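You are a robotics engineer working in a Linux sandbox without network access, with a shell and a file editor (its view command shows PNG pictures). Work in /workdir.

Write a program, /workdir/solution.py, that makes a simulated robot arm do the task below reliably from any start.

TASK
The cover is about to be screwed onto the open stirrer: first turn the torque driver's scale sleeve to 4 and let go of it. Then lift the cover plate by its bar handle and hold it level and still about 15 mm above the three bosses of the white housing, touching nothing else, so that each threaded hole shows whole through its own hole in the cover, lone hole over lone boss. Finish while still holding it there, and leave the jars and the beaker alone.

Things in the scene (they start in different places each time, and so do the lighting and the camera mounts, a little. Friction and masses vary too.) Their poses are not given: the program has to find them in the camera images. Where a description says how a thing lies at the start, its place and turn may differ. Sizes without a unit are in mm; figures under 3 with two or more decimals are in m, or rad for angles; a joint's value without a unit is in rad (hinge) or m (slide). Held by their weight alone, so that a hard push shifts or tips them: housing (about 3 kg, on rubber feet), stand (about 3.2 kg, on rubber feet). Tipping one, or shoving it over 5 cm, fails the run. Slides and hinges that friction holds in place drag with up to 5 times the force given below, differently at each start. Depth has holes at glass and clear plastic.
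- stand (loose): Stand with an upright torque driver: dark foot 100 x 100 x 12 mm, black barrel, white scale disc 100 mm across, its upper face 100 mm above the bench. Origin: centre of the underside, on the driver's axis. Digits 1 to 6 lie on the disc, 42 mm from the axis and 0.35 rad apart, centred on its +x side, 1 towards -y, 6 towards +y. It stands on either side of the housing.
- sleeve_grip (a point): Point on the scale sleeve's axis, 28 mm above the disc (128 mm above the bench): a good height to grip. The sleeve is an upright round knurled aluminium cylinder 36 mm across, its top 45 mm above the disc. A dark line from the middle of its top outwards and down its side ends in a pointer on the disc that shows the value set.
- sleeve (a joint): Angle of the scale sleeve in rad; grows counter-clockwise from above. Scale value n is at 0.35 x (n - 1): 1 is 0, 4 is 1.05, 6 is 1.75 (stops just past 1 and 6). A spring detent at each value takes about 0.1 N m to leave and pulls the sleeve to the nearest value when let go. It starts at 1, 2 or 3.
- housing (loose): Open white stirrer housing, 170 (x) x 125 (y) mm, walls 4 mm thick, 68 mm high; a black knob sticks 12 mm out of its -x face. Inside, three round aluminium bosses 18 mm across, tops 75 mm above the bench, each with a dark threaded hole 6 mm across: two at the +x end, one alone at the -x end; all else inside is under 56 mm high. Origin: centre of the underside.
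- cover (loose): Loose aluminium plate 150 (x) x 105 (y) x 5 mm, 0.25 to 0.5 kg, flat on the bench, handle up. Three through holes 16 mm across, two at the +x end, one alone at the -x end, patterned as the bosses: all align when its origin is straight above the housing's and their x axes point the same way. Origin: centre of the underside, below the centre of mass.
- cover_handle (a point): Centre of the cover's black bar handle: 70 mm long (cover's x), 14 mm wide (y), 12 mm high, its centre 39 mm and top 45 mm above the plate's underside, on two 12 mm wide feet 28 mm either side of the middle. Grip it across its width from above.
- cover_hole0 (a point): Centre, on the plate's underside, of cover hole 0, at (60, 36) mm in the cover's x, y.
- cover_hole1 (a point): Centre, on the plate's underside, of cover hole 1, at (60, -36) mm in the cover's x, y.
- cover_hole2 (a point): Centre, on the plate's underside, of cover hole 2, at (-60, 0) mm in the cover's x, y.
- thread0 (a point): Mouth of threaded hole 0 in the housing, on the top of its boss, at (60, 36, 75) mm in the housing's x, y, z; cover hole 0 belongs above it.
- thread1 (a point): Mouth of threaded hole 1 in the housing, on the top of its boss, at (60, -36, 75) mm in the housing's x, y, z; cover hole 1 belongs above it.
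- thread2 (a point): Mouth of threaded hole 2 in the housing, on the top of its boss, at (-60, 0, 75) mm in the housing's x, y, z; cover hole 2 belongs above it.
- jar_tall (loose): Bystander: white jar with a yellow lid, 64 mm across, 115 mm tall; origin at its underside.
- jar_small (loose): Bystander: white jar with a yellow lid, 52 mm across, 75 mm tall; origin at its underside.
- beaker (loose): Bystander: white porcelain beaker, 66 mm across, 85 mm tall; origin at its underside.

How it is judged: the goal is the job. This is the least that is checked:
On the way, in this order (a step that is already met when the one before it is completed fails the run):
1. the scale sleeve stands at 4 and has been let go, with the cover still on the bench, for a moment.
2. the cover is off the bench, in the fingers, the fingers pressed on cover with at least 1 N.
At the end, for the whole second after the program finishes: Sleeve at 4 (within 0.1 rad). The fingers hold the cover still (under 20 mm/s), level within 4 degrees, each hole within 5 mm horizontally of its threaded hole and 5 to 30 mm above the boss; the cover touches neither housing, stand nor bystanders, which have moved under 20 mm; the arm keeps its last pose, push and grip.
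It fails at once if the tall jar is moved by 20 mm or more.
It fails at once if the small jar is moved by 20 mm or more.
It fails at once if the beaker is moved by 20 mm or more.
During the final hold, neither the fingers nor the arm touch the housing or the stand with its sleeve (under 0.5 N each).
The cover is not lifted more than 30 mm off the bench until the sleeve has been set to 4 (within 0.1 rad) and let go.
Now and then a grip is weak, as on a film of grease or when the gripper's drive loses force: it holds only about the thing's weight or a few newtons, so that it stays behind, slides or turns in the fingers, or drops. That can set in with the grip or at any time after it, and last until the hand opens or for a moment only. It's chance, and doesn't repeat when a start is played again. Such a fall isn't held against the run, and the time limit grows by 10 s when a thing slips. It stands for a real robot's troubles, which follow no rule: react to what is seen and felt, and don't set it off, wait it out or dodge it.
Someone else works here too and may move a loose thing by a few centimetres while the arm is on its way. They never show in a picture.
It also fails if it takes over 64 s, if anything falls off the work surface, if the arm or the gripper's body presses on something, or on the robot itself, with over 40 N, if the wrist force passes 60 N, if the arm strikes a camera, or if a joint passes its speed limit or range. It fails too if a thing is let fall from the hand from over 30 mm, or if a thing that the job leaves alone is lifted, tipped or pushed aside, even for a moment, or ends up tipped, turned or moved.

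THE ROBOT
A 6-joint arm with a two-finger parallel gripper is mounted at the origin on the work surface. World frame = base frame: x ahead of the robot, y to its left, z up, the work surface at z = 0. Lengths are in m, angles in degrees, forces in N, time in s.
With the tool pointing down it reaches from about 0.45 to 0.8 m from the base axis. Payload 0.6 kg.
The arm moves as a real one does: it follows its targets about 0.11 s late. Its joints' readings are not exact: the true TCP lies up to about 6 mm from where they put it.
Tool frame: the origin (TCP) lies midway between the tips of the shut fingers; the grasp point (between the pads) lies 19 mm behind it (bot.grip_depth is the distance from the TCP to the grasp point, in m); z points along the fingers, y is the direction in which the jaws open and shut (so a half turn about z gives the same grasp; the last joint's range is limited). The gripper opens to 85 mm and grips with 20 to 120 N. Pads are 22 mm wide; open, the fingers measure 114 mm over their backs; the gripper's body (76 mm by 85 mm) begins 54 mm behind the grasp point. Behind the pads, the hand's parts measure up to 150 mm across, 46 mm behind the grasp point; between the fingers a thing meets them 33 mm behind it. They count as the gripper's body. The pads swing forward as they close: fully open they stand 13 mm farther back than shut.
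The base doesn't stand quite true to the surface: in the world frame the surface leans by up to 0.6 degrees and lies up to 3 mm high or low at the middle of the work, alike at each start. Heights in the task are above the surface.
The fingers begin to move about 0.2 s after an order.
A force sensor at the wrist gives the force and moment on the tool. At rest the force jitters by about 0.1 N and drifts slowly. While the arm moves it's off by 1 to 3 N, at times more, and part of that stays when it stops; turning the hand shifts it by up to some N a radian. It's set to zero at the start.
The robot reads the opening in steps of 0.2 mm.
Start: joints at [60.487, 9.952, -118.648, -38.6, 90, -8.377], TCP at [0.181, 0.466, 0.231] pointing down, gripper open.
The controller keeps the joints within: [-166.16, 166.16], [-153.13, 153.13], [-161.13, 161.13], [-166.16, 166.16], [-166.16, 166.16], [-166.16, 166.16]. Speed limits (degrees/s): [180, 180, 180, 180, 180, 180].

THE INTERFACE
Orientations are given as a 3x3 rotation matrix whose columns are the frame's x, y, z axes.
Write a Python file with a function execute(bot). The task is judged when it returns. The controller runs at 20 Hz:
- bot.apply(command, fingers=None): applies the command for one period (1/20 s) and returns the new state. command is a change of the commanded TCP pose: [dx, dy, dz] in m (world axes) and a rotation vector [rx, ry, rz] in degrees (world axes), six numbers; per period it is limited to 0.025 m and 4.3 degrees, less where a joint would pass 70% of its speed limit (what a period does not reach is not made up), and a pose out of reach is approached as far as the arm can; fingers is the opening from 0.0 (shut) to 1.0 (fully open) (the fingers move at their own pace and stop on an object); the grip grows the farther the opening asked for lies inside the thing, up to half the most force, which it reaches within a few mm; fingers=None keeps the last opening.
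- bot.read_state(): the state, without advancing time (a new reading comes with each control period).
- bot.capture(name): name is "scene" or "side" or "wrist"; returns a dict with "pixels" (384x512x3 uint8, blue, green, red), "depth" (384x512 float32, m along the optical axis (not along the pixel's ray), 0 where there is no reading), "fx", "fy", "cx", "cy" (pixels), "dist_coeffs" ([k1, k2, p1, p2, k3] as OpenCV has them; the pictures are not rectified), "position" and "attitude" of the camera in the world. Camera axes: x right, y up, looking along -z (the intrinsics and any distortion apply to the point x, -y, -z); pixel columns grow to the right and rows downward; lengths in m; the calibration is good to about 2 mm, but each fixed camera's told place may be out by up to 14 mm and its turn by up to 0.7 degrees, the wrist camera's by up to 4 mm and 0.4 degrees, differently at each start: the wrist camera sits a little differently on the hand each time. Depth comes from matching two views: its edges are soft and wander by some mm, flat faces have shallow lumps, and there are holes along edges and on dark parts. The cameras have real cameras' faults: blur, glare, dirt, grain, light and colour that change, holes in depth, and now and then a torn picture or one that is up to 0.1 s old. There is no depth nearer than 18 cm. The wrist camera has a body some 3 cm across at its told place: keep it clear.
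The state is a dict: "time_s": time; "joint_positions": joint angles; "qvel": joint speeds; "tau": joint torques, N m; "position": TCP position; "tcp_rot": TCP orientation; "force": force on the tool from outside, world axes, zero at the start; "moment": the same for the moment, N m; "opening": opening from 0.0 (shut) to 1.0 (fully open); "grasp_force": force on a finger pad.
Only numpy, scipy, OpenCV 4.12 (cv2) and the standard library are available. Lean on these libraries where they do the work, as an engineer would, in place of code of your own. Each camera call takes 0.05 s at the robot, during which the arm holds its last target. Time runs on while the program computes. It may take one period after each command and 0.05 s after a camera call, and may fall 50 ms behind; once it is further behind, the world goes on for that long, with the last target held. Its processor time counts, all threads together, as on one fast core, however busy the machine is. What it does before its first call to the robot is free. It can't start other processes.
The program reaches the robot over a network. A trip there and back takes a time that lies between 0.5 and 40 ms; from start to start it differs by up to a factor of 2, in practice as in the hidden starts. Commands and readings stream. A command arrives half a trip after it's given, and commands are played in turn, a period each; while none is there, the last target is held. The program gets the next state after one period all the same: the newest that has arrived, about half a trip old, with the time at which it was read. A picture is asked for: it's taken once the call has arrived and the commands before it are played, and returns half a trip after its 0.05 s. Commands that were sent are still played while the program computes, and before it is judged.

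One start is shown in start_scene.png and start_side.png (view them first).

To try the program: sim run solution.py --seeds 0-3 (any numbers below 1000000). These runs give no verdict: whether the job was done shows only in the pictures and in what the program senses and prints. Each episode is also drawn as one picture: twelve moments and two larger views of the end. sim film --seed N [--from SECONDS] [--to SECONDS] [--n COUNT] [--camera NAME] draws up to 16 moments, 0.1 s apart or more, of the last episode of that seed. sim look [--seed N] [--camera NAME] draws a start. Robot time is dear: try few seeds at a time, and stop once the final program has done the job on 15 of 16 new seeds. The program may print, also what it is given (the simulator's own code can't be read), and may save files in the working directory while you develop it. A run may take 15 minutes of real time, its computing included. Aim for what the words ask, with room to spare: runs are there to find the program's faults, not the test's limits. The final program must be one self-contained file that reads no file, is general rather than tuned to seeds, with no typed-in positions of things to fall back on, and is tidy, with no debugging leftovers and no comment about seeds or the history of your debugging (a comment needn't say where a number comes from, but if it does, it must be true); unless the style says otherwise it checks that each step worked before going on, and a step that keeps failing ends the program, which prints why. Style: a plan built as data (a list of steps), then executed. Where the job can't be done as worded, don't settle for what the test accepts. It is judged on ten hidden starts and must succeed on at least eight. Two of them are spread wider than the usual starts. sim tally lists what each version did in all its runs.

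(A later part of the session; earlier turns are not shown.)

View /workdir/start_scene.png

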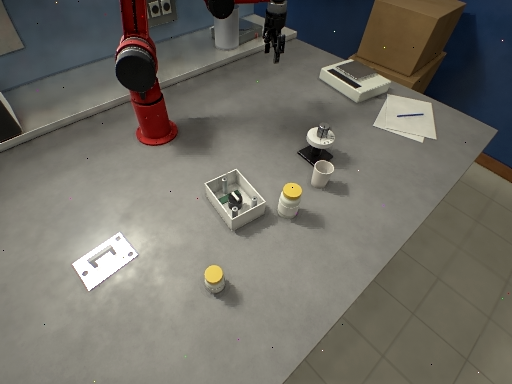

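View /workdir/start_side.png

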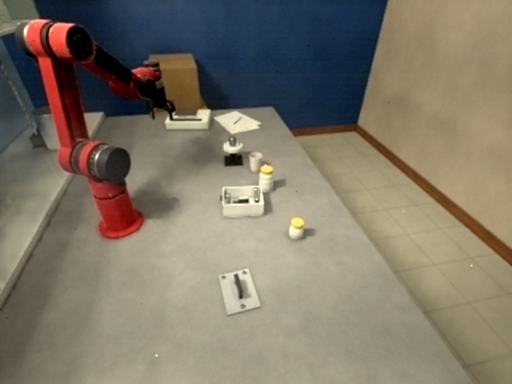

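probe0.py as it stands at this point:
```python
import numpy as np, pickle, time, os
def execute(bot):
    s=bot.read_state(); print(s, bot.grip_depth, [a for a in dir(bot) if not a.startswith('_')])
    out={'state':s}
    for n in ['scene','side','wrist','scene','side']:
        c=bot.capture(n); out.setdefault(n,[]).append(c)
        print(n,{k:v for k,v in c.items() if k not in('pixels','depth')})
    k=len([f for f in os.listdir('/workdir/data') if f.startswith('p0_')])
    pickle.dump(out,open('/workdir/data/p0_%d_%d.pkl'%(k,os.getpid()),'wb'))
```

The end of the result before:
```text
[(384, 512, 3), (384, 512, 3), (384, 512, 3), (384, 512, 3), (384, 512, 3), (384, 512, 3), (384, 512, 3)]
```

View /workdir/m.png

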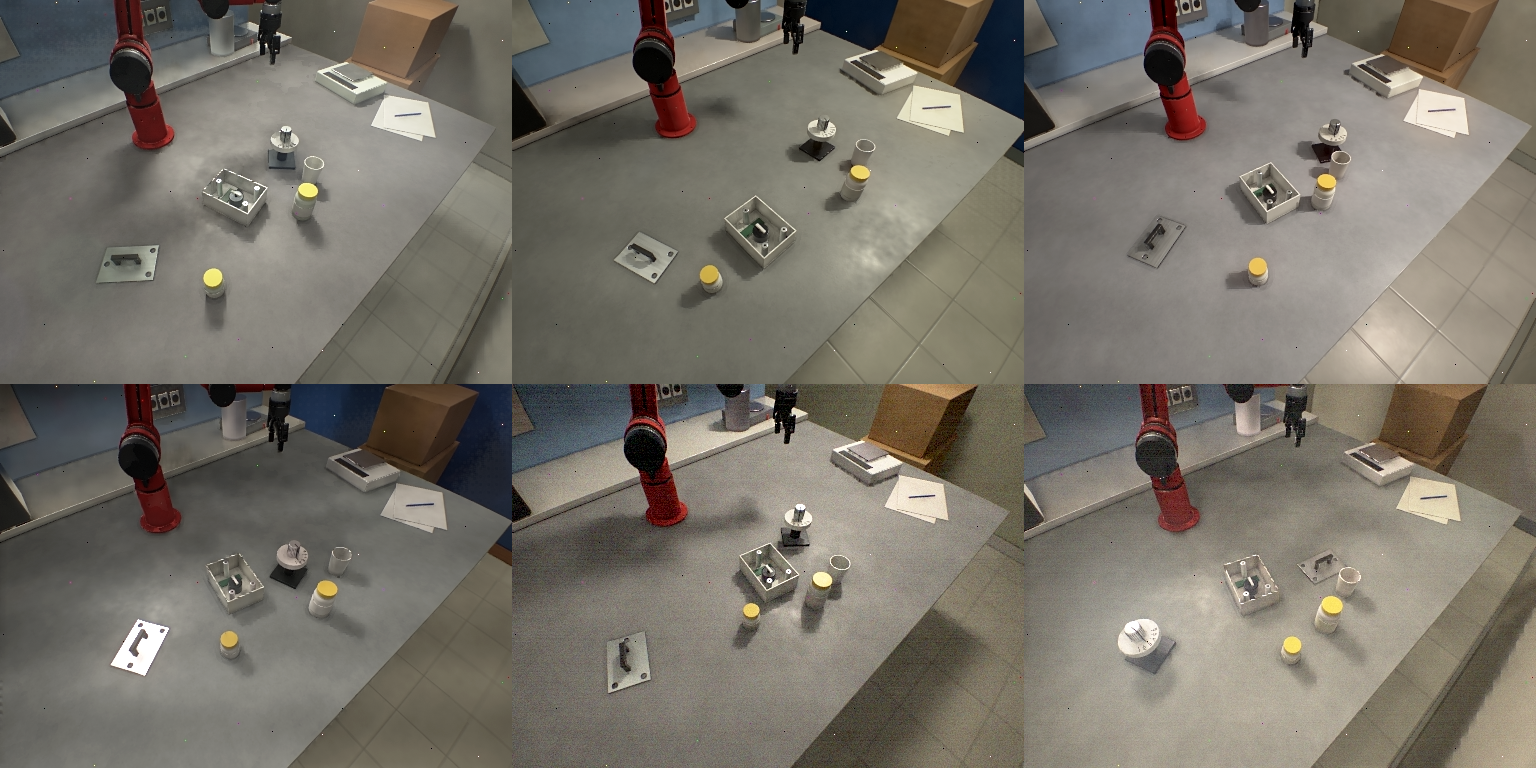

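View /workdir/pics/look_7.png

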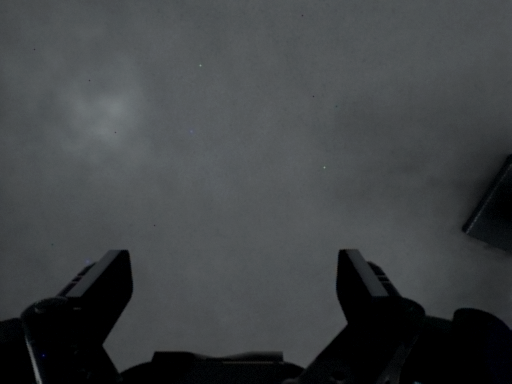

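```bash
cd /workdir; cat > util.py <<'E'
import numpy as np, cv2, pickle, glob
def rays(c):
    h,w=c['depth'].shape
    K=np.array([[c['fx'],0,c['cx']],[0,c['fy'],c['cy']],[0,0,1]])
    uv=np.stack(np.meshgrid(np.arange(w),np.arange(h)),-1).reshape(-1,1,2).astype(np.float32)
    n=cv2.undistortPoints(uv,K,np.asarray(c['dist_coeffs'],float)).reshape(h,w,2)
    return np.dstack([n[...,0],-n[...,1],-np.ones((h,w))])
def cloud(c):
    return (rays(c)*c['depth'][...,None])@c['attitude'].T+c['position']
def hcol(z,valid,lo,hi):
    im=cv2.applyColorMap(np.clip((z-lo)/(hi-lo)*255,0,255).astype(np.uint8),cv2.COLORMAP_TURBO); im[~valid]=0; return im
E
python3 -c "
from util import *
d=pickle.load(open(glob.glob('data/p0_*')[0],'rb'))
rows=[]
for n in ['scene','side','wrist']:
    c=d[n][0];P=cloud(c);v=c['depth']>0
    rows.append(np.hstack([c['pixels'],hcol(P[...,2],v,-.02,.15),hcol(P[...,2],v,-.02,.03)]))
cv2.imwrite('m.png',np.vstack(rows))
s=d['state'];c=d['wrist'][0];R=s['tcp_rot']
print(R.T@(c['position']-s['position']),R.T@c['attitude'])
"
```

View /workdir/m.png

```text
[ 0.06777277  0.00753784 -0.14332506] [[ 7.87903801e-04  9.64129496e-01  2.65431147e-01]
 [ 9.99999577e-01 -6.33646503e-04 -6.66787547e-04]
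 [-4.74680024e-04  2.65431560e-01 -9.64129588e-01]]
```

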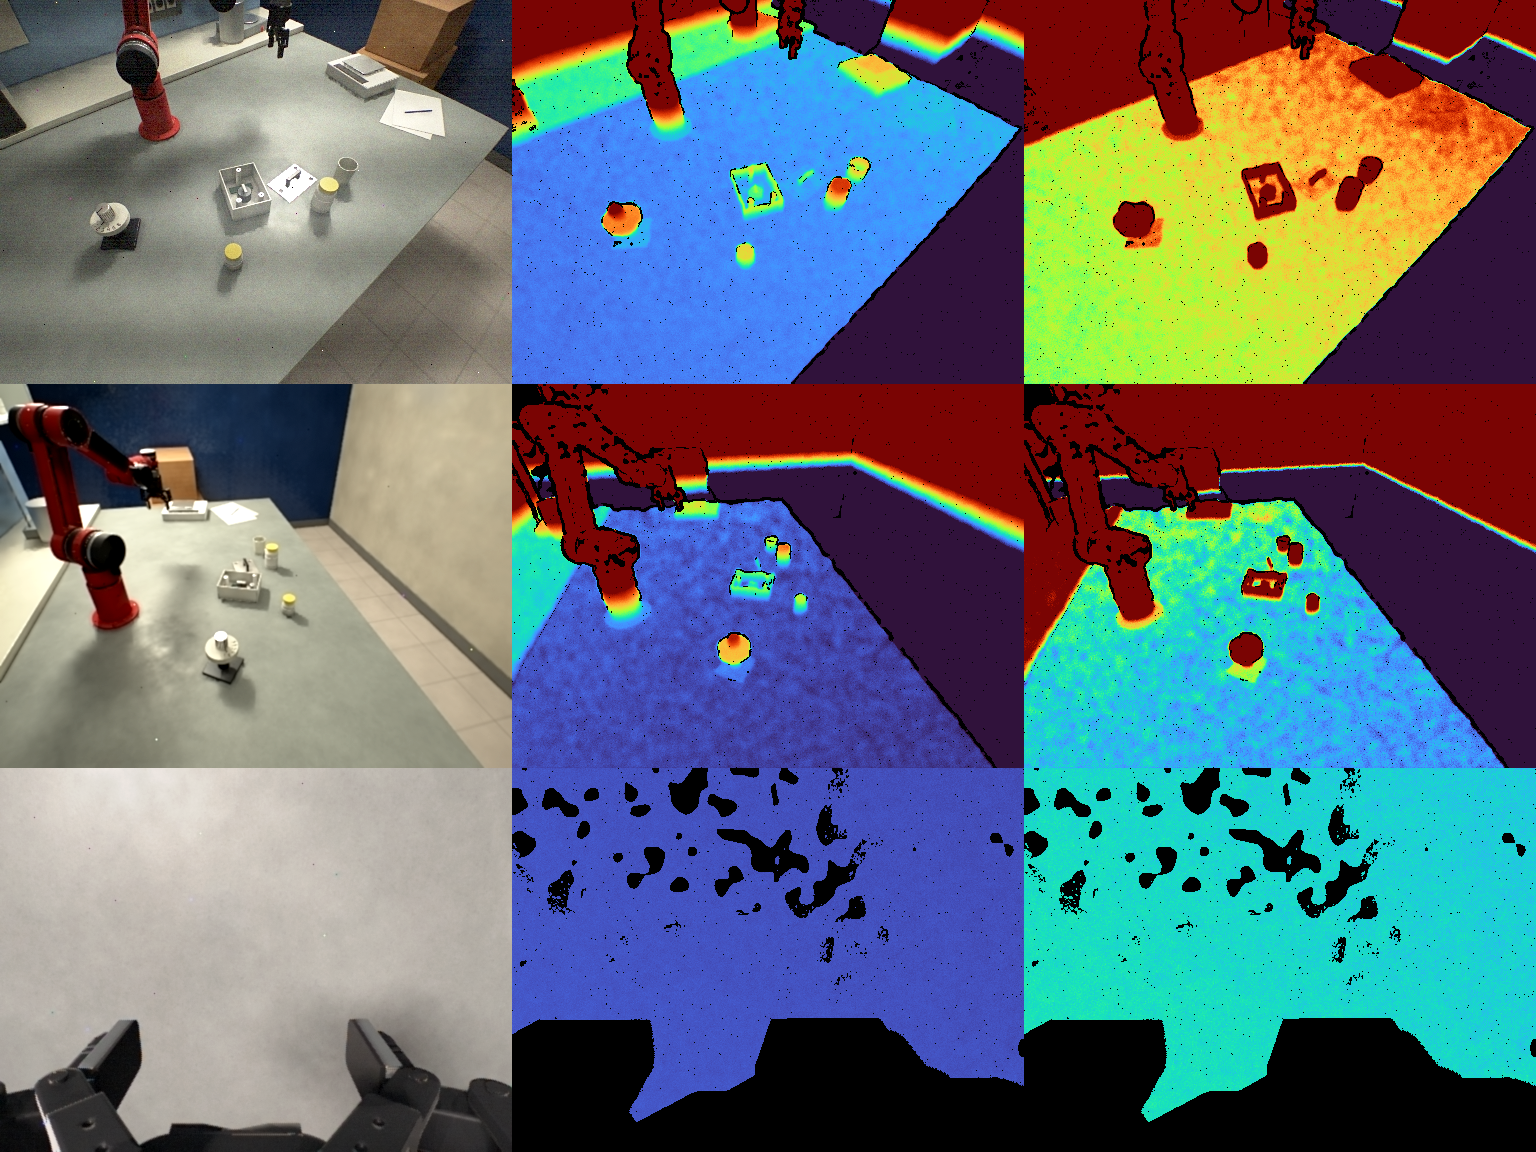

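```bash
cd /workdir; rm data/*; cat > probe0.py <<'E'
import numpy as np, pickle, time, os
def execute(bot):
    s=bot.read_state()
    out={'state':s}
    for n in ['scene','side','wrist','scene','side']:
        c=bot.capture(n); out.setdefault(n,[]).append(c)
    f='/workdir/data/p0_%d.pkl'%(time.time()*1000)
    R=s['tcp_rot'];c=out['wrist'][0]
    print(f,(R.T@(c['position']-s['position'])).round(4),c['fx'],out['scene'][0]['position'].round(3),out['side'][0]['position'].round(3))
    pickle.dump(out,open(f,'wb'))
E
time sim run probe0.py --seeds 0-15 | grep -v -e peaks -e printed | tee p0.log; python3 - <<'E'
import re,os
t=open('/workdir/p0.log').read()
for s,f in re.findall(r'seed (\d+):.*?\n\s+(/workdir/\S+)',t): os.rename(f,'/workdir/data/ov_%02d.pkl'%int(s))
E
ls data pics
```

```text
seed 0: ran (1.62 s)
    /workdir/data/p0_1799214329462.pkl [ 0.0678  0.0075 -0.1433] 345.04533333333336 [ 0.904 -0.316  0.723] [ 0.338 -0.928  0.747]
seed 1: ran (1.6 s)
    /workdir/data/p0_1799214331239.pkl [ 0.0678  0.0076 -0.1435] 345.04533333333336 [ 0.91  -0.335  0.677] [ 0.338 -0.915  0.763]
seed 2: ran (1.65 s)
    /workdir/data/p0_1799214331419.pkl [ 0.0678  0.0075 -0.1434] 345.04533333333336 [ 0.92  -0.304  0.701] [ 0.336 -0.906  0.786]
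seed 3: ran (1.61 s)
    /workdir/data/p0_1799214331081.pkl [ 0.0677  0.0075 -0.1432] 345.04533333333336 [ 0.922 -0.317  0.703] [ 0.317 -0.897  0.752]
seed 4: ran (1.61 s)
    /workdir/data/p0_1799214333171.pkl [ 0.0678  0.0075 -0.1433] 345.04533333333336 [ 0.919 -0.295  0.709] [ 0.353 -0.945  0.777]
seed 5: ran (1.63 s)
    /workdir/data/p0_1799214334772.pkl [ 0.0678  0.0075 -0.1433] 345.04533333333336 [ 0.914 -0.324  0.706] [ 0.316 -0.919  0.772]
seed 6: ran (1.64 s)
    /workdir/data/p0_1799214334782.pkl [ 0.0678  0.0075 -0.1434] 345.04533333333336 [ 0.907 -0.315  0.715] [ 0.335 -0.92   0.767]
seed 7: ran (1.62 s)
    /workdir/data/p0_1799214335741.pkl [ 0.0678  0.0075 -0.1433] 345.04533333333336 [ 0.896 -0.327  0.679] [ 0.317 -0.928  0.772]
seed 8: ran (1.65 s)
    /workdir/data/p0_1799214337308.pkl [ 0.0678  0.0075 -0.1434] 345.04533333333336 [ 0.942 -0.312  0.679] [ 0.35  -0.931  0.791]
seed 9: ran (1.61 s)
    /workdir/data/p0_1799214339172.pkl [ 0.0678  0.0075 -0.1432] 345.04533333333336 [ 0.906 -0.305  0.692] [ 0.349 -0.909  0.767]
seed 10: ran (1.63 s)
    /workdir/data/p0_1799214339055.pkl [ 0.0678  0.0075 -0.1433] 345.04533333333336 [ 0.907 -0.304  0.705] [ 0.354 -0.903  0.792]
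seed 11: ran (1.62 s)
    /workdir/data/p0_1799214339966.pkl [ 0.0678  0.0075 -0.1433] 345.04533333333336 [ 0.897 -0.298  0.702] [ 0.347 -0.931  0.799]
seed 12: ran (1.6 s)
    /workdir/data/p0_1799214341434.pkl [ 0.0677  0.0075 -0.1432] 345.04533333333336 [ 0.909 -0.304  0.711] [ 0.318 -0.905  0.786]
seed 13: ran (1.61 s)
    /workdir/data/p0_1799214343064.pkl [ 0.0678  0.0075 -0.1433] 345.04533333333336 [ 0.924 -0.309  0.708] [ 0.324 -0.922  0.785]
seed 14: ran (1.62 s)
    /workdir/data/p0_1799214343143.pkl [ 0.0678  0.0075 -0.1433] 345.04533333333336 [ 0.92  -0.32   0.698] [ 0.328 -0.931  0.766]
seed 15: ran (1.66 s)
    /workdir/data/p0_1799214343672.pkl [ 0.0678  0.0075 -0.1434] 345.04533333333336 [ 0.903 -0.34   0.686] [ 0.332 -0.912  0.779]
16 run
data:
ov_00.pkl
ov_01.pkl
ov_02.pkl
ov_03.pkl
ov_04.pkl
ov_05.pkl
ov_06.pkl
ov_07.pkl
ov_08.pkl
ov_09.pkl
ov_10.pkl
ov_11.pkl
ov_12.pkl
ov_13.pkl
ov_14.pkl
ov_15.pkl

pics:
look_1.png
look_2.png
look_3.png
look_4.png
look_5.png
look_6.png
look_7.png

real	0m16.333s
user	0m0.015s
sys	0m0.016s
```

```bash
cd /workdir; cat > t1.py <<'E'
from util import *
def plane(P):
    A=np.c_[P[:,:2],np.ones(len(P))];k=np.abs(P[:,2]-np.median(P[:,2]))<.02
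    for t in(.01,.006,.004):
        w=np.linalg.lstsq(A[k],P[k,2],rcond=None)[0];k=np.abs(A@w-P[:,2])<t
    return w
tiles=[];t2=[]
for s in range(16):
    d=pickle.load(open('data/ov_%02d.pkl'%s,'rb'))
    hs=[]
    for n in['scene','side']:
        c=d[n][0];P=cloud(c);v=(c['depth']>0)&(P[...,0]>.2)&(P[...,0]<.9)&(abs(P[...,1])<.6)
        Q=P[v];w=plane(Q[::5]);h=Q[:,2]-Q[:,:2]@w[:2]-w[2]
        H=np.full((175,300),-1.);i=((.9-Q[:,0])/.004).astype(int).clip(0,174);j=((.6-Q[:,1])/.004).astype(int).clip(0,299)
        np.maximum.at(H,(i,j),h);hs.append(hcol(H,H>-1,-.01,.15))
        if n=='scene':
            X,Y=np.meshgrid(.9-np.arange(350)*.002,.6-np.arange(600)*.002,indexing='ij')
            W=np.dstack([X,Y,X*w[0]+Y*w[1]+w[2]+.005]);q=(W-c['position'])@c['attitude']
            x,y=q[...,0]/-q[...,2],q[...,1]/q[...,2];r=x*x+y*y;f=1+c['dist_coeffs'][0]*r+c['dist_coeffs'][1]*r*r
            t2.append(cv2.remap(c['pixels'],(x*f*c['fx']+c['cx']).astype('f'),(y*f*c['fy']+c['cy']).astype('f'),1)[:,50:550])
    tiles.append(np.hstack(hs))
cv2.imwrite('m.png',np.vstack([np.hstack(tiles[i:i+3]) for i in range(0,15,3)]))
cv2.imwrite('m2.png',np.vstack([np.hstack(t2[i:i+4]) for i in range(0,16,4)]))
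E
python3 t1.py
```

View /workdir/m.png

View /workdir/m2.png

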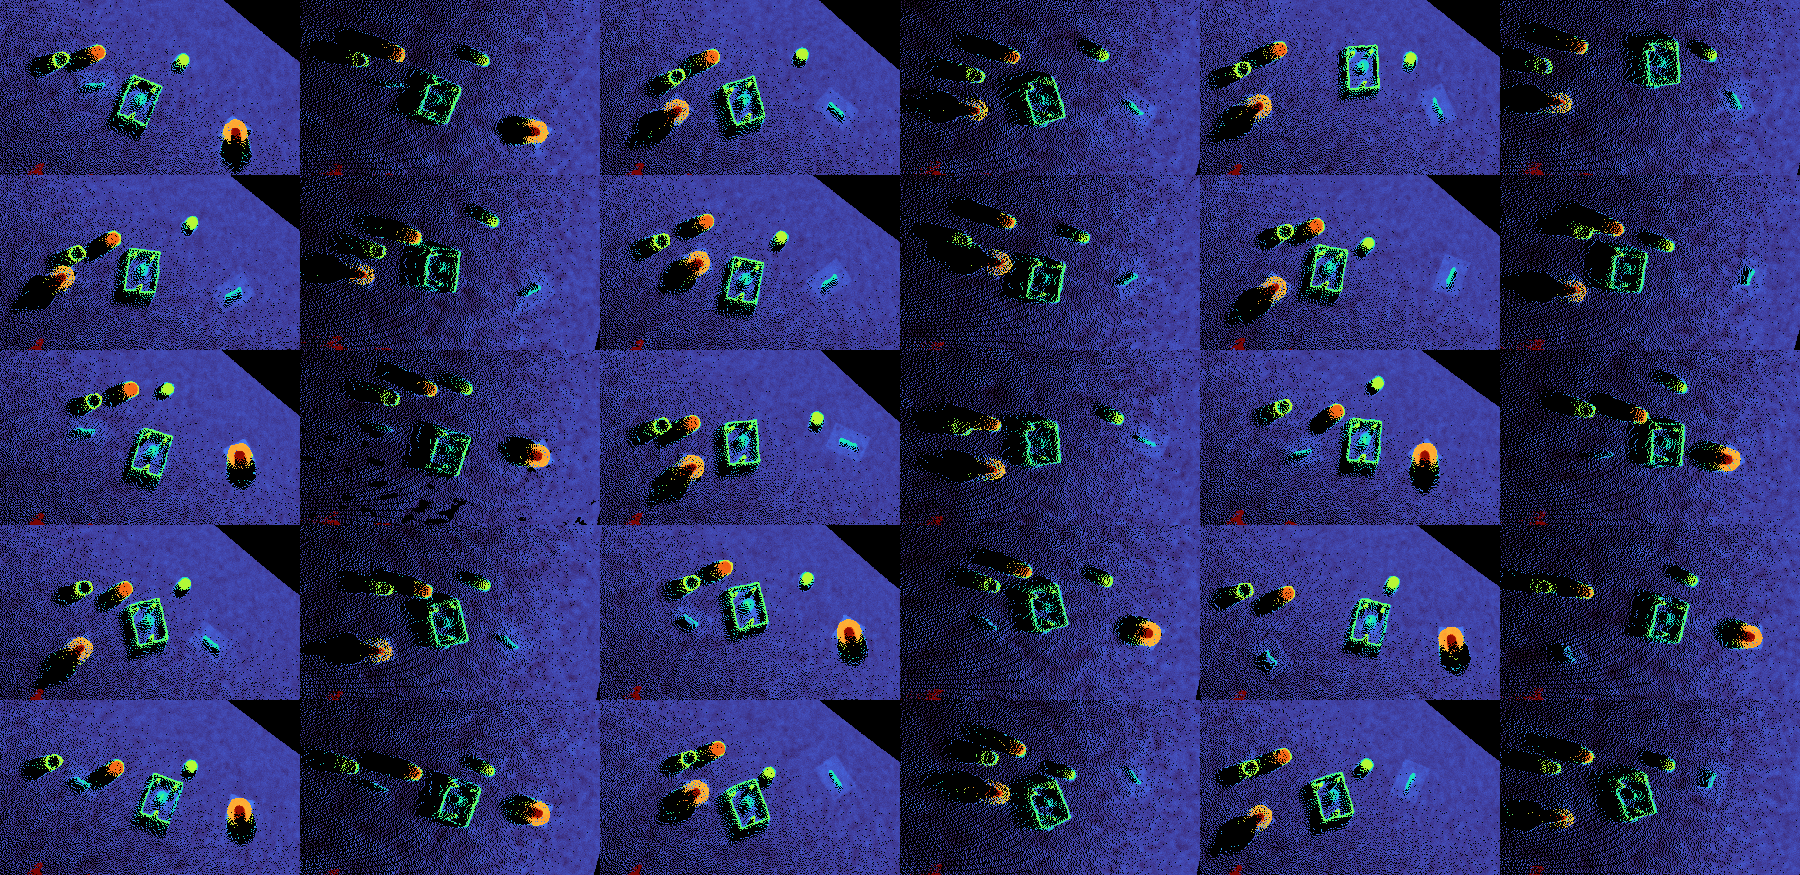

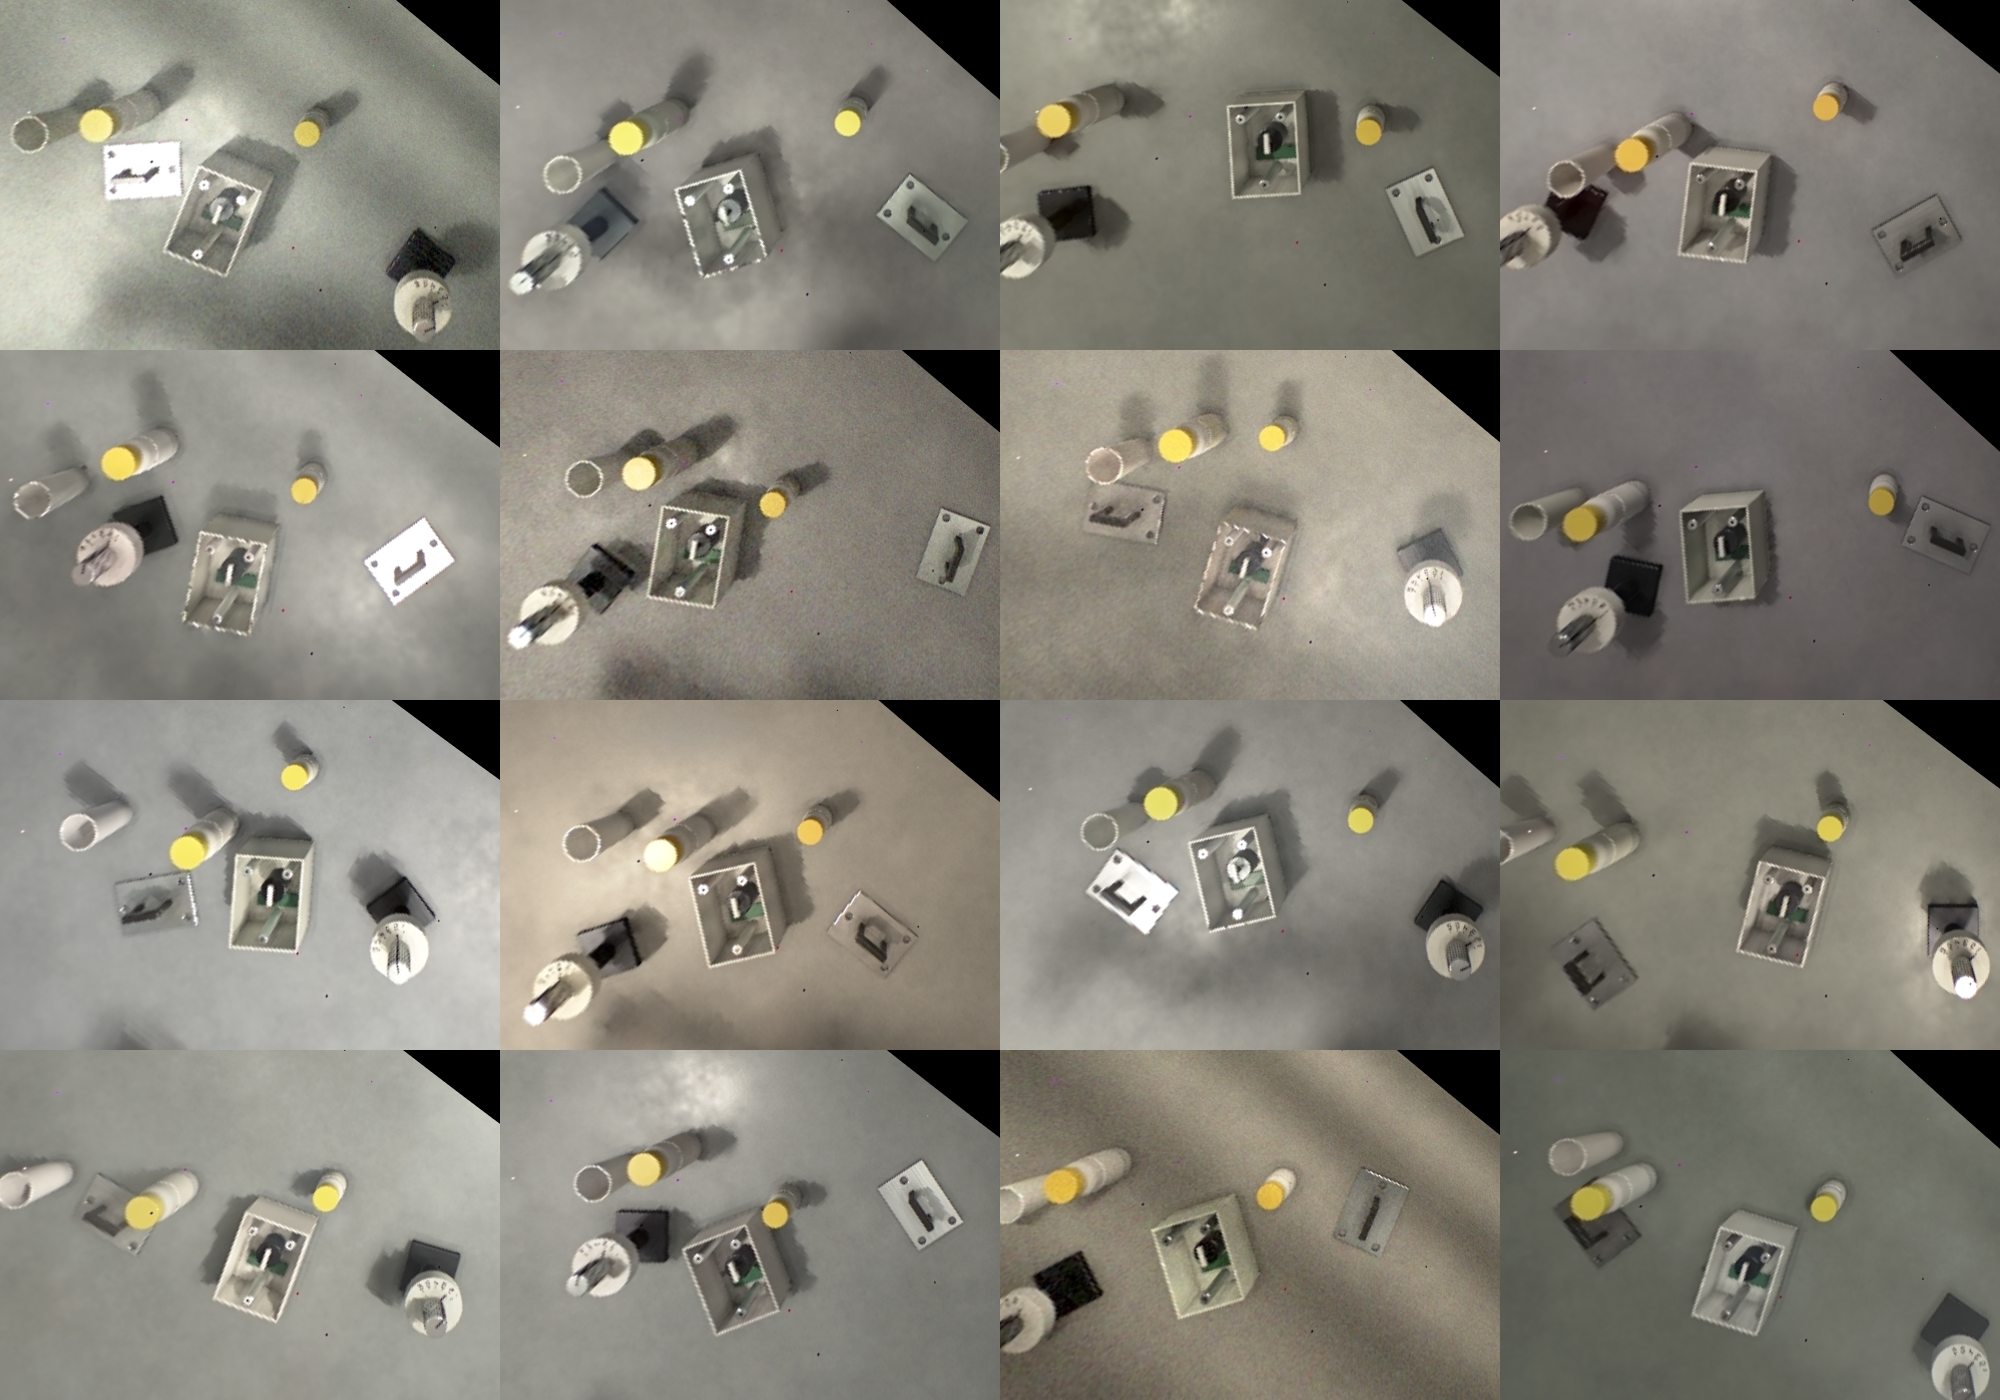

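```bash
cd /workdir; cat > base.py <<'E'
import functools
import cv2
import numpy as np
from scipy.optimize import least_squares
from scipy.spatial.transform import Rotation

cv2.setNumThreads(1)
PERIOD=0.05
def wrap(a): return (a+np.pi)%(2*np.pi)-np.pi
def rot2(a):
    c,s=np.cos(a),np.sin(a); return np.array([[c,-s],[s,c]])
def down(h):
    c,s=np.cos(h),np.sin(h); return np.array([[c,s,0],[s,-c,0],[0,0,-1.]])

@functools.lru_cache(None)
def pixel_rays(shape,fx,fy,cx,cy,dist):
    K=np.array([[fx,0,cx],[0,fy,cy],[0,0,1]])
    uv=np.dstack(np.meshgrid(np.arange(shape[1]),np.arange(shape[0]))).astype(np.float32)
    n=cv2.undistortPoints(uv.reshape(-1,1,2),K,np.array(dist)).reshape(*shape,2)
    return np.dstack([n,np.ones(shape,np.float32)])

class View:
    def __init__(s,c):
        s.raw=c; s.pixels=c['pixels']; s.depth=c['depth']
        s.K=np.array([[c['fx'],0,c['cx']],[0,c['fy'],c['cy']],[0,0,1]]); s.dist=np.asarray(c['dist_coeffs'],float)
        s.eye=np.asarray(c['position'],float); s.R=np.asarray(c['attitude'])*[1,-1,-1]
        s.rays=pixel_rays(s.depth.shape,c['fx'],c['fy'],c['cx'],c['cy'],tuple(s.dist))
    def cloud(s,step=1):
        d=s.depth[::step,::step];k=d>0
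        return (s.rays[::step,::step][k]*d[k][:,None])@s.R.T+s.eye
    def project(s,P):
        q=(P-s.eye)@s.R; n=q[...,:2]/q[...,2:]; r=(n*n).sum(-1,keepdims=True)
        return n*(1+r*(s.dist[0]+r*(s.dist[1]+r*s.dist[4])))*s.K[[0,1],[0,1]]+s.K[:2,2]

def fit_plane(P,tols=(.02,.01,.006,.004)):
    A=np.c_[P[:,:2],np.ones(len(P))];w=np.array([0,0,np.median(P[:,2])])
    for t in tols:
        k=np.abs(A@w-P[:,2])<t; w=np.linalg.lstsq(A[k],P[k,2],rcond=None)[0]
    return w
CELL=.004; ORG=np.array([.1,-.64]); SH=(210,320)
def survey(v,step=1):
    P=v.cloud(step); r=np.hypot(P[:,0],P[:,1])
    ij=((P[:,:2]-ORG)/CELL).round().astype(int)
    k=(r>.28)&(ij>=0).all(1)&(ij<SH).all(1)&(P[:,2]>-.05)&(P[:,2]<.2)
    P,ij=P[k],ij[k]
    w=fit_plane(P[np.abs(P[:,2])<.03][::7]); P[:,2]-=P[:,:2]@w[:2]+w[2]
    H=np.full(SH,-1,np.float32); np.maximum.at(H,tuple(ij.T),P[:,2].astype(np.float32))
    return P,H,w
def grid(n):
    a=np.arange(-n,n+1)*CELL; return np.dstack(np.meshgrid(a,a,indexing='ij'))
def band(H,a,b): return cv2.dilate(((H>a)&(H<b)).astype(np.float32),np.ones((2,2)))
def corr(m,k): return cv2.filter2D(m,-1,(k/k.sum()).astype(np.float32),borderType=cv2.BORDER_CONSTANT)
def peak(S):
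    ij=np.unravel_index(S.argmax(),S.shape); return float(S[ij]),ORG+CELL*np.array(ij)
def find_stand(H):
    r=np.linalg.norm(grid(14),axis=2)
    return peak(np.sqrt(np.clip(corr(band(H,.09,.11),(r>.02)&(r<.05))*corr(band(H,.128,.16),r<.018),0,None)))
def find_housing(H):
    rim=band(H,.05,.082);best=(0,)
    for a in np.radians(np.arange(-90,90,6)):
        d=(np.abs(grid(28)@rot2(a))-[.083,.0605]).max(2)
        s,p=peak(corr(rim,np.abs(d)<.004))
        if s>best[0]:best=(s,p,a)
    return best
def find_handles(H):
    tall=cv2.dilate((H>.058).astype(np.uint8),cv2.getStructuringElement(cv2.MORPH_ELLIPSE,(11,11)))
    m=band(H,.022,.056)*(1-tall)
    n,lab,st,c=cv2.connectedComponentsWithStats(cv2.dilate(m.astype(np.uint8),np.ones((3,3))))
    return sorted([(float(m[lab==i].sum()),ORG+CELL*c[i]) for i in range(1,n)],key=lambda t:-t[0])

class Arm:
    def __init__(s,bot):
        s.bot=bot;s.state=bot.read_state();s.sync();s.log=[]
    def sync(s): s.p=np.array(s.state['position']);s.R=np.array(s.state['tcp_rot'])
    def send(s,p,R,f=None):
        s.state=s.bot.apply(np.r_[p-s.p,Rotation.from_matrix(R@s.R.T).as_rotvec(degrees=True)],f);s.p,s.R=np.array(p),R
        s.log.append((s.p,s.R,s.state))
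    def wait(s,t,f=None):
        for _ in range(round(t/PERIOD)):s.send(s.p,s.R,f)
    def move(s,p,h,v=.35):
        p=np.array(p,float);p0,R0=s.p,s.R
        cyl=lambda p:np.array([np.hypot(p[0],p[1]),np.arctan2(p[1],p[0]),p[2]])
        a,b=cyl(p0),cyl(p);h0=np.arctan2(R0[1,0],R0[0,0]);h0=a[1]+wrap(h0-a[1]);h1=b[1]+wrap(h-b[1])
        tilt=Rotation.from_matrix(R0@down(h0).T).as_rotvec()
        T=max(np.linalg.norm(p-p0)/v*1.57,abs(h1-h0)/1.4*1.57,.3);n=int(np.ceil(T/PERIOD))
        for u in (1-np.cos(np.pi*np.arange(1,n+1)/n))/2:
            c=a+(b-a)*u
            s.send([c[0]*np.cos(c[1]),c[0]*np.sin(c[1]),c[2]]+np.zeros(3),Rotation.from_rotvec(tilt*(1-u)).as_matrix()@down(h0+(h1-h0)*u))
E
cat > t2.py <<'E'
from base import *
import pickle,time
np.set_printoptions(precision=3,suppress=True)
for s in range(16):
    d=pickle.load(open('data/ov_%02d.pkl'%s,'rb'))
    print(s,d['state']['position'])
    for n in ['scene','side']:
        t=time.process_time();P,H,w=survey(View(d[n][0]));a=find_stand(H);b=find_housing(H);c=find_handles(H)
        print('  ',n,'%.2f'%a[0],a[1],'%.2f'%b[0],b[1],round(np.degrees(b[2])),[(int(x),y) for x,y in c[:3]],'%.3f'%(time.process_time()-t))
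E
python3 t2.py
```

```text
0 [0.178 0.461 0.223]
   scene 0.91 [ 0.376 -0.34 ] 0.91 [0.5   0.044] -24 [(303, array([ 0.764, -0.252])), (135, array([ 0.964, -0.182])), (45, array([ 0.828, -0.348]))] 0.462
   side 0.88 [ 0.376 -0.34 ] 0.69 [0.504 0.044] -18 [(132, array([ 0.785, -0.234])), (88, array([ 0.963, -0.178])), (43, array([ 0.839, -0.136]))] 0.454
1 [0.178 0.461 0.223]
   scene 0.88 [0.46  0.292] 0.97 [0.496 0.024] 18 [(226, array([ 0.762, -0.239])), (136, array([ 0.397, -0.277])), (69, array([ 0.849, -0.313]))] 0.449
   side 0.61 [0.46 0.3 ] 0.86 [0.5   0.028] 18 [(188, array([ 0.766, -0.233])), (152, array([ 0.407, -0.27 ])), (28, array([ 0.881, -0.209]))] 0.438
2 [0.178 0.461 0.223]
   scene 0.86 [0.476 0.364] 0.97 [ 0.632 -0.048] 0 [(173, array([ 0.691, -0.102])), (134, array([ 0.391, -0.271])), (31, array([ 0.765, -0.196]))] 0.434
   side 0.55 [0.492 0.36 ] 0.89 [ 0.648 -0.052] 6 [(200, array([ 0.686, -0.09 ])), (135, array([ 0.398, -0.245])), (130, array([ 0.779, -0.117]))] 0.435
3 [0.178 0.461 0.223]
   scene 0.83 [0.492 0.356] 0.93 [0.516 0.032] -6 [(176, array([ 0.776, -0.223])), (156, array([ 0.408, -0.315])), (37, array([ 0.771, -0.339]))] 0.440
   side 0.63 [0.5   0.352] 0.60 [0.524 0.036] -6 [(177, array([ 0.778, -0.214])), (127, array([ 0.415, -0.3  ])), (46, array([ 0.762, -0.132]))] 0.431
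4 [0.178 0.461 0.223]
   scene 0.86 [0.548 0.208] 0.95 [0.48  0.024] -12 [(188, array([ 0.761, -0.255])), (142, array([ 0.423, -0.264])), (40, array([ 1.19 , -0.142]))] 0.441
   side 0.71 [0.548 0.204] 0.63 [0.46 0.02] -12 [(136, array([ 0.426, -0.256])), (127, array([ 0.752, -0.255])), (35, array([ 0.772, -0.345]))] 0.435
5 [0.178 0.461 0.223]
   scene 0.78 [0.448 0.304] 0.97 [0.528 0.088] -12 [(190, array([ 0.823, -0.219])), (135, array([ 0.337, -0.247])), (28, array([ 0.843, -0.329]))] 0.444
   side 0.59 [0.44 0.3 ] 0.69 [0.52  0.088] -12 [(130, array([ 0.827, -0.214])), (123, array([ 0.348, -0.246])), (63, array([ 0.822, -0.131]))] 0.440
6 [0.178 0.461 0.223]
   scene 0.90 [ 0.48  -0.356] 0.92 [ 0.492 -0.004] -18 [(238, array([ 0.716, -0.252])), (148, array([ 1.007, -0.166])), (42, array([ 0.799, -0.349]))] 0.434
   side 0.87 [ 0.476 -0.348] 0.61 [0.496 0.004] -18 [(156, array([ 0.74 , -0.248])), (63, array([ 1.017, -0.149])), (38, array([ 0.708, -0.169]))] 0.432
7 [0.178 0.461 0.223]
   scene 0.85 [0.432 0.232] 0.99 [0.528 0.032] 6 [(201, array([ 0.768, -0.206])), (151, array([ 0.349, -0.213])), (36, array([ 1.113, -0.412]))] 0.452
   side 0.59 [0.42  0.228] 0.84 [0.528 0.028] 6 [(296, array([ 0.779, -0.222])), (97, array([ 0.354, -0.204])), (25, array([ 0.519, -0.071]))] 0.437
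8 [0.178 0.461 0.223]
   scene 0.91 [ 0.48  -0.296] 0.99 [ 0.536 -0.056] -6 [(196, array([ 0.686, -0.202])), (130, array([ 0.936, -0.251])), (55, array([ 1.085, -0.1  ]))] 0.440
   side 0.87 [ 0.464 -0.308] 0.68 [ 0.524 -0.064] 0 [(179, array([ 0.669, -0.213])), (81, array([ 0.926, -0.259])), (46, array([ 0.691, -0.304]))] 0.441
9 [0.178 0.461 0.223]
   scene 0.84 [0.408 0.28 ] 0.99 [0.512 0.008] 12 [(221, array([ 0.745, -0.225])), (144, array([ 0.499, -0.311])), (29, array([ 0.913, -0.162]))] 0.443
   side 0.66 [0.396 0.284] 0.88 [0.508 0.012] 12 [(174, array([ 0.748, -0.229])), (128, array([ 0.506, -0.306])), (23, array([ 0.879, -0.217]))] 0.433
10 [0.178 0.461 0.223]
   scene 0.90 [ 0.472 -0.396] 0.99 [0.576 0.008] 12 [(201, array([ 0.747, -0.16 ])), (131, array([ 0.982, -0.224])), (32, array([ 0.338, -0.373]))] 0.437
   side 0.89 [ 0.468 -0.392] 0.93 [0.568 0.012] 12 [(151, array([ 0.739, -0.171])), (120, array([ 0.813, -0.209])), (94, array([ 0.991, -0.231]))] 0.439
11 [0.178 0.461 0.223]
   scene 0.91 [ 0.444 -0.404] 0.89 [ 0.512 -0.08 ] -12 [(303, array([ 0.636, -0.236])), (117, array([ 1.064, -0.375])), (48, array([ 0.665, -0.341]))] 0.447
   side 0.90 [ 0.456 -0.396] 0.67 [ 0.52  -0.072] -12 [(170, array([ 0.66 , -0.217])), (100, array([ 1.068, -0.357])), (61, array([ 0.447, -0.257]))] 0.437
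12 [0.178 0.461 0.223]
   scene 0.90 [ 0.46  -0.356] 0.75 [ 0.508 -0.044] -18 [(295, array([ 0.673, -0.239])), (143, array([ 1.018, -0.172])), (53, array([ 0.72 , -0.347]))] 0.448
   side 0.90 [ 0.448 -0.352] 0.71 [ 0.496 -0.036] -18 [(152, array([ 0.704, -0.246])), (64, array([ 1.023, -0.187])), (37, array([ 0.669, -0.172]))] 0.443
13 [0.178 0.461 0.223]
   scene 0.88 [0.532 0.216] 0.96 [0.484 0.008] 18 [(221, array([ 0.744, -0.254])), (130, array([ 0.4  , -0.155])), (46, array([ 1.061, -0.301]))] 0.445
   side 0.65 [0.532 0.212] 0.86 [0.484 0.008] 24 [(191, array([ 0.772, -0.261])), (112, array([ 0.408, -0.144])), (32, array([ 0.712, -0.333]))] 0.434
14 [0.178 0.461 0.223]
   scene 0.80 [0.436 0.36 ] 0.98 [0.516 0.072] 18 [(209, array([ 0.804, -0.225])), (120, array([ 0.502, -0.167])), (30, array([ 0.898, -0.255]))] 0.433
   side 0.43 [0.432 0.352] 0.89 [0.516 0.06 ] 18 [(179, array([ 0.816, -0.221])), (146, array([ 0.502, -0.154])), (22, array([ 0.852, -0.131]))] 0.441
15 [0.178 0.461 0.223]
   scene 0.91 [ 0.348 -0.408] 0.96 [ 0.484 -0.008] -18 [(232, array([ 0.722, -0.256])), (191, array([ 1.059, -0.179])), (40, array([ 0.346, -0.515]))] 0.440
   side 0.89 [ 0.348 -0.404] 0.66 [0.484 0.   ] -18 [(348, array([ 0.772, -0.231])), (74, array([ 1.068, -0.178])), (51, array([ 0.816, -0.322]))] 0.443
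```

```bash
cd /workdir; python3 - <<'E'
t=open('base.py').read()
t=t.replace("def find_handles(H):","def find_handles(H,hs):").replace("    m=band(H,.022,.056)*(1-tall)\n","    G=np.dstack(np.indices(SH))*CELL+ORG\n    m=band(H,.022,.056)*(1-tall)*((np.abs((G-hs[1])@rot2(hs[2]))-[.105,.075]).max(2)>0)\n").replace("ORG+CELL*c[i])","ORG+CELL*c[i][::-1])")
open('base.py','w').write(t)
E
sed -i 's/find_handles(H)/find_handles(H,b)/' t2.py; python3 t2.py | cut -c1-8,47-
cat > run.sh <<'E'
#!/bin/bash
# run.sh prog seeds tag : runs and renames the dumps to data/<tag>_<seed>.pkl
sim run $1 --seeds $2 > last.log; cat last.log >> all.log
python3 - $3 <<'P'
import re,os,sys
t=open('/workdir/last.log').read()
for blk in re.split(r'(?m)^(?=seed \d+:)',t):
    m=re.match(r'seed (\d+):',blk); f=re.search(r'/workdir/data/tmp_\S+',blk)
    if m and f: os.rename(f.group(0),'/workdir/data/%s_%02d.pkl'%(sys.argv[1],int(m.group(1))))
P
grep -v -e tmp_ -e 'printed:' last.log
E
chmod +x run.sh
(cat base.py; cat <<'E'
import pickle,time
def execute(bot):
    arm=Arm(bot);shots=[]
    def shot(tag,n='wrist'):
        c=bot.capture(n);shots.append((tag,c,bot.read_state()))
    def go(p,h,v=.35):
        arm.move(p,h,v);arm.wait(.35);e=arm.state['position']-arm.p;arm.sync();print(np.round(e*1000,1),arm.state['time_s'],arm.state['joint_positions'].round())
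    P,H,w=survey(View(bot.capture('scene')));st=find_stand(H)[1];hs=find_housing(H);cv=find_handles(H,hs)[0][1]
    u=lambda h:np.array([np.cos(h),np.sin(h)])
    go([*(st-.04*u(0)),.22],0);shot('stand');shot('stand');shot('sc','scene')
    go([*(st-.02*u(0)),.18],0);shot('stand');shot('stand')
    go([*(hs[1]-.05*u(hs[2])),.2],hs[2]);shot('housing');shot('housing');shot('sc','scene')
    h=np.arctan2(cv[1],cv[0])
    go([*(cv-.04*u(h)),.19],h);shot('cover');shot('cover');shot('sc','scene')
    go([*(cv-.03*u(h)),.14],h);shot('cover');shot('cover')
    f='/workdir/data/tmp_%d.pkl'%(time.time()*1e6);pickle.dump(dict(shots=shots,log=arm.log,st=st,hs=hs,cv=cv),open(f,'wb'));print(f)
E
) > probe1.py; ./run.sh probe1.py 0-5 w
```

```text
0 [0.178
   scene4] -24 [(135, array([0.558, 0.224])), (41, array([0.392, 0.091])), (40, array([0.613, 0.428]))] 0.462
   side ] -18 [(88, array([0.562, 0.223])), (24, array([0.611, 0.111])), (16, array([ 0.326, -0.254]))] 0.455
1 [0.178
   scene 18 [(136, array([ 0.463, -0.343])), (69, array([0.427, 0.109])), (33, array([0.387, 0.004]))] 0.447
   side  [(152, array([ 0.47 , -0.333])), (28, array([0.531, 0.141])), (12, array([ 0.704, -0.148]))] 0.454
2 [0.178
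   scene8] 0 [(134, array([ 0.469, -0.349])), (29, array([0.395, 0.52 ])), (24, array([0.555, 0.033]))] 0.451
   side ] 6 [(135, array([ 0.495, -0.342])), (95, array([0.625, 0.051])), (6, array([0.45 , 0.496]))] 0.443
3 [0.178
   scene -6 [(156, array([ 0.425, -0.332])), (35, array([0.4  , 0.032])), (21, array([0.581, 0.373]))] 0.460
   side -6 [(127, array([ 0.44 , -0.325])), (31, array([0.475, 0.131])), (22, array([0.633, 0.403]))] 0.442
4 [0.178
   scene -12 [(142, array([ 0.476, -0.317])), (40, array([0.598, 0.45 ])), (33, array([0.361, 0.02 ]))] 0.450
   side 2 [(136, array([ 0.484, -0.314])), (19, array([0.565, 0.117])), (16, array([ 0.669, -0.048]))] 0.446
5 [0.178
   scene -12 [(135, array([ 0.493, -0.403])), (28, array([0.411, 0.103])), (26, array([0.426, 0.178]))] 0.443
   side 2 [(123, array([ 0.494, -0.392])), (36, array([0.482, 0.205])), (11, array([0.628, 0.182]))] 0.447
6 [0.178
   scene004] -18 [(148, array([0.574, 0.267])), (40, array([0.391, 0.06 ])), (30, array([ 0.365, -0.013]))] 0.444
   side ] -18 [(63, array([0.591, 0.277])), (33, array([ 0.785, -0.02 ])), (20, array([0.824, 0.184]))] 0.443
7 [0.178
   scene 6 [(151, array([ 0.527, -0.391])), (36, array([0.328, 0.373])), (30, array([0.477, 0.121]))] 0.445
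   side 6 [(97, array([ 0.536, -0.386])), (25, array([ 0.669, -0.221])), (16, array([0.574, 0.134]))] 0.436
8 [0.178
   scene056] -6 [(130, array([0.489, 0.196])), (55, array([0.64 , 0.345])), (21, array([ 0.419, -0.086]))] 0.442
   side 64] 0 [(81, array([0.481, 0.186])), (36, array([ 0.517, -0.199])), (28, array([ 0.782, -0.044]))] 0.439
9 [0.178
   scene 12 [(144, array([ 0.429, -0.241])), (29, array([0.578, 0.173])), (28, array([0.343, 0.41 ]))] 0.439
   side 12 [(128, array([ 0.434, -0.234])), (23, array([0.523, 0.139])), (22, array([ 0.668, -0.067]))] 0.440
10 [0.17
   scene8] 12 [(131, array([0.516, 0.242])), (32, array([ 0.367, -0.402])), (32, array([0.64 , 0.316]))] 0.441
   side ] 12 [(94, array([0.509, 0.251])), (23, array([0.54 , 0.107])), (19, array([ 0.49 , -0.278]))] 0.438
11 [0.17
   scene08 ] -12 [(117, array([0.365, 0.324])), (47, array([ 0.399, -0.076])), (44, array([ 0.329, -0.424]))] 0.440
   side 72] -12 [(100, array([0.383, 0.328])), (61, array([ 0.483, -0.293])), (17, array([0.608, 0.012]))] 0.436
12 [0.17
   scene044] -18 [(143, array([0.568, 0.278])), (53, array([ 0.393, -0.02 ])), (50, array([ 0.36 , -0.347]))] 0.436
   side 36] -18 [(64, array([0.553, 0.283])), (18, array([ 0.41 , -0.259])), (18, array([ 0.457, -0.233]))] 0.433
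13 [0.17
   scene 18 [(130, array([ 0.585, -0.34 ])), (46, array([0.439, 0.321])), (40, array([0.418, 0.088]))] 0.433
   side 24 [(112, array([ 0.596, -0.332])), (30, array([0.406, 0.09 ])), (28, array([0.463, 0.095]))] 0.436
14 [0.17
   scene 18 [(120, array([ 0.573, -0.238])), (30, array([0.485, 0.158])), (15, array([0.618, 0.311]))] 0.440
   side 18 [(146, array([ 0.586, -0.238])), (20, array([0.592, 0.204])), (16, array([0.631, 0.084]))] 0.434
15 [0.17
   scene008] -18 [(191, array([0.561, 0.319])), (40, array([ 0.225, -0.394])), (29, array([0.368, 0.022]))] 0.442
   side ] -18 [(74, array([0.562, 0.328])), (70, array([0.538, 0.078])), (39, array([ 0.325, -0.303]))] 0.447
seed 0: ran (11.21 s, 0.14 s of it while the program computed)
  peaks (forces smoothed over 0.04 s; joint_speed as a share of its limit): {'wrist_N': 2.59, 'joint_speed': 0.34}
    [2.8 4.9 7.9] 4.25 [ -54.    7. -124.  -42.   91.  -54.]
    [-0.3 -0.4  0.5] 5.0917 [ -52.   16. -125.  -51.   90.  -52.]
    [ 0.3 -0.1 -0.5] 7.475 [  -1.    8. -129.  -48.   90.   23.]
    [-0.5  0.  -0.6] 8.925 [  14.   23. -110.  -43.   90.   -7.]
    [0.6 0.2 1. ] 9.7667 [  15.   31. -111.  -52.   90.   -7.]
seed 1: ran (8.81 s, 0.14 s of it while the program computed)
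  peaks (forces smoothed over 0.04 s; joint_speed as a share of its limit): {'wrist_N': 2.5, 'joint_speed': 0.34}
    [2.2 4.9 7.6] 1.9 [  27.   13. -117.  -40.   89.   27.]
    [0.9 0.1 0.9] 2.7333 [  26.   20. -118.  -48.   90.   26.]
    [-0.2 -0.1 -0. ] 4.5083 [  -8.    7. -131.  -48.   90.  -26.]
    [-0.2  0.3 -0.9] 6.55 [ -44.   20. -116.  -45.   90.   -8.]
    [ 0.2 -1.   1.1] 7.3833 [ -44.   28. -117.  -55.   90.   -8.]
seed 2: ran (9.51 s, 0.13 s of it while the program computed)
  peaks (forces smoothed over 0.04 s; joint_speed as a share of its limit): {'wrist_N': 2.65, 'joint_speed': 0.26}; upsets: ['stand was moved 19 mm at 2.5 s']
    [2.  4.8 6.7] 1.8917 [  33.   20. -106.  -37.   89.   33.]
    [0.8 0.  1.7] 2.7583 [  31.   27. -106.  -43.   90.   31.]
    [-0.1  0.5 -0.6] 5.1917 [ -12.   25. -105.  -40.   90.  -12.]
    [ 0.2 -0.4  0.3] 7.2 [ -44.   21. -114.  -45.   90.   -8.]
    [-0.3 -0.4  0.4] 8.0667 [ -44.   29. -115.  -54.   90.   -8.]
seed 3: ran (9.08 s, 0.14 s of it while the program computed)
  peaks (forces smoothed over 0.04 s; joint_speed as a share of its limit): {'wrist_N': 2.66, 'joint_speed': 0.25}; upsets: ['stand was moved 25 mm at 1.0 s']
    [2.  4.8 6.7] 1.9 [  32.   21. -104.  -36.   89.   32.]
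    [0.8 0.1 1.8] 2.7417 [  30.   28. -105.  -43.   90.   30.]
    [ 0.   0.1 -0.3] 4.6667 [  -4.   10. -128.  -47.   90.    2.]
    [-0.1 -0.  -0.4] 6.8083 [ -46.   15. -123.  -48.   90.   -8.]
    [ 0.2 -1.   0.8] 7.65 [ -46.   24. -124.  -59.   90.   -8.]
seed 4: ran (8.95 s, 0.12 s of it while the program computed)
  peaks (forces smoothed over 0.04 s; joint_speed as a share of its limit): {'wrist_N': 2.56, 'joint_speed': 0.23}
    [2.4 5.1 7.7] 2.425 [  15.   18. -110.  -39.   90.   15.]
    [ 0.5 -0.3  0.4] 3.2667 [  14.   25. -110.  -45.   90.   14.]
    [0.3 0.2 0.6] 4.65 [  -5.    4. -134.  -48.   90.    7.]
    [-0.5  0.2 -1.2] 6.6917 [ -41.   19. -117.  -46.   90.   -8.]
    [ 0.3 -1.   1.3] 7.525 [ -41.   27. -118.  -55.   90.   -8.]
seed 5: ran (9.21 s, 0.12 s of it while the program computed)
  peaks (forces smoothed over 0.04 s; joint_speed as a share of its limit): {'wrist_N': 2.73, 'joint_speed': 0.24}
    [2.2 4.8 7.5] 1.875 [  29.   12. -117.  -41.   89.   29.]
    [0.9 0.2 1. ] 2.725 [  27.   20. -119.  -48.   90.   27.]
    [-0.4  0.1 -0.4] 4.2083 [   3.   12. -124.  -46.   90.   15.]
    [ 0.2  0.2 -0.3] 6.9083 [ -46.   27. -103.  -40.   90.   -7.]
    [-0.3 -0.9  0.3] 7.7583 [ -46.   34. -104.  -48.   90.   -7.]
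seed 0 drawn, picture: /workdir/pics/film_23_0.png
seed 1 drawn, picture: /workdir/pics/film_23_1.png
seed 2 drawn, picture: /workdir/pics/film_23_2.png
seed 3 drawn, picture: /workdir/pics/film_23_3.png
seed 4 drawn, picture: /workdir/pics/film_23_4.png
seed 5 drawn, picture: /workdir/pics/film_23_5.png
6 run
```

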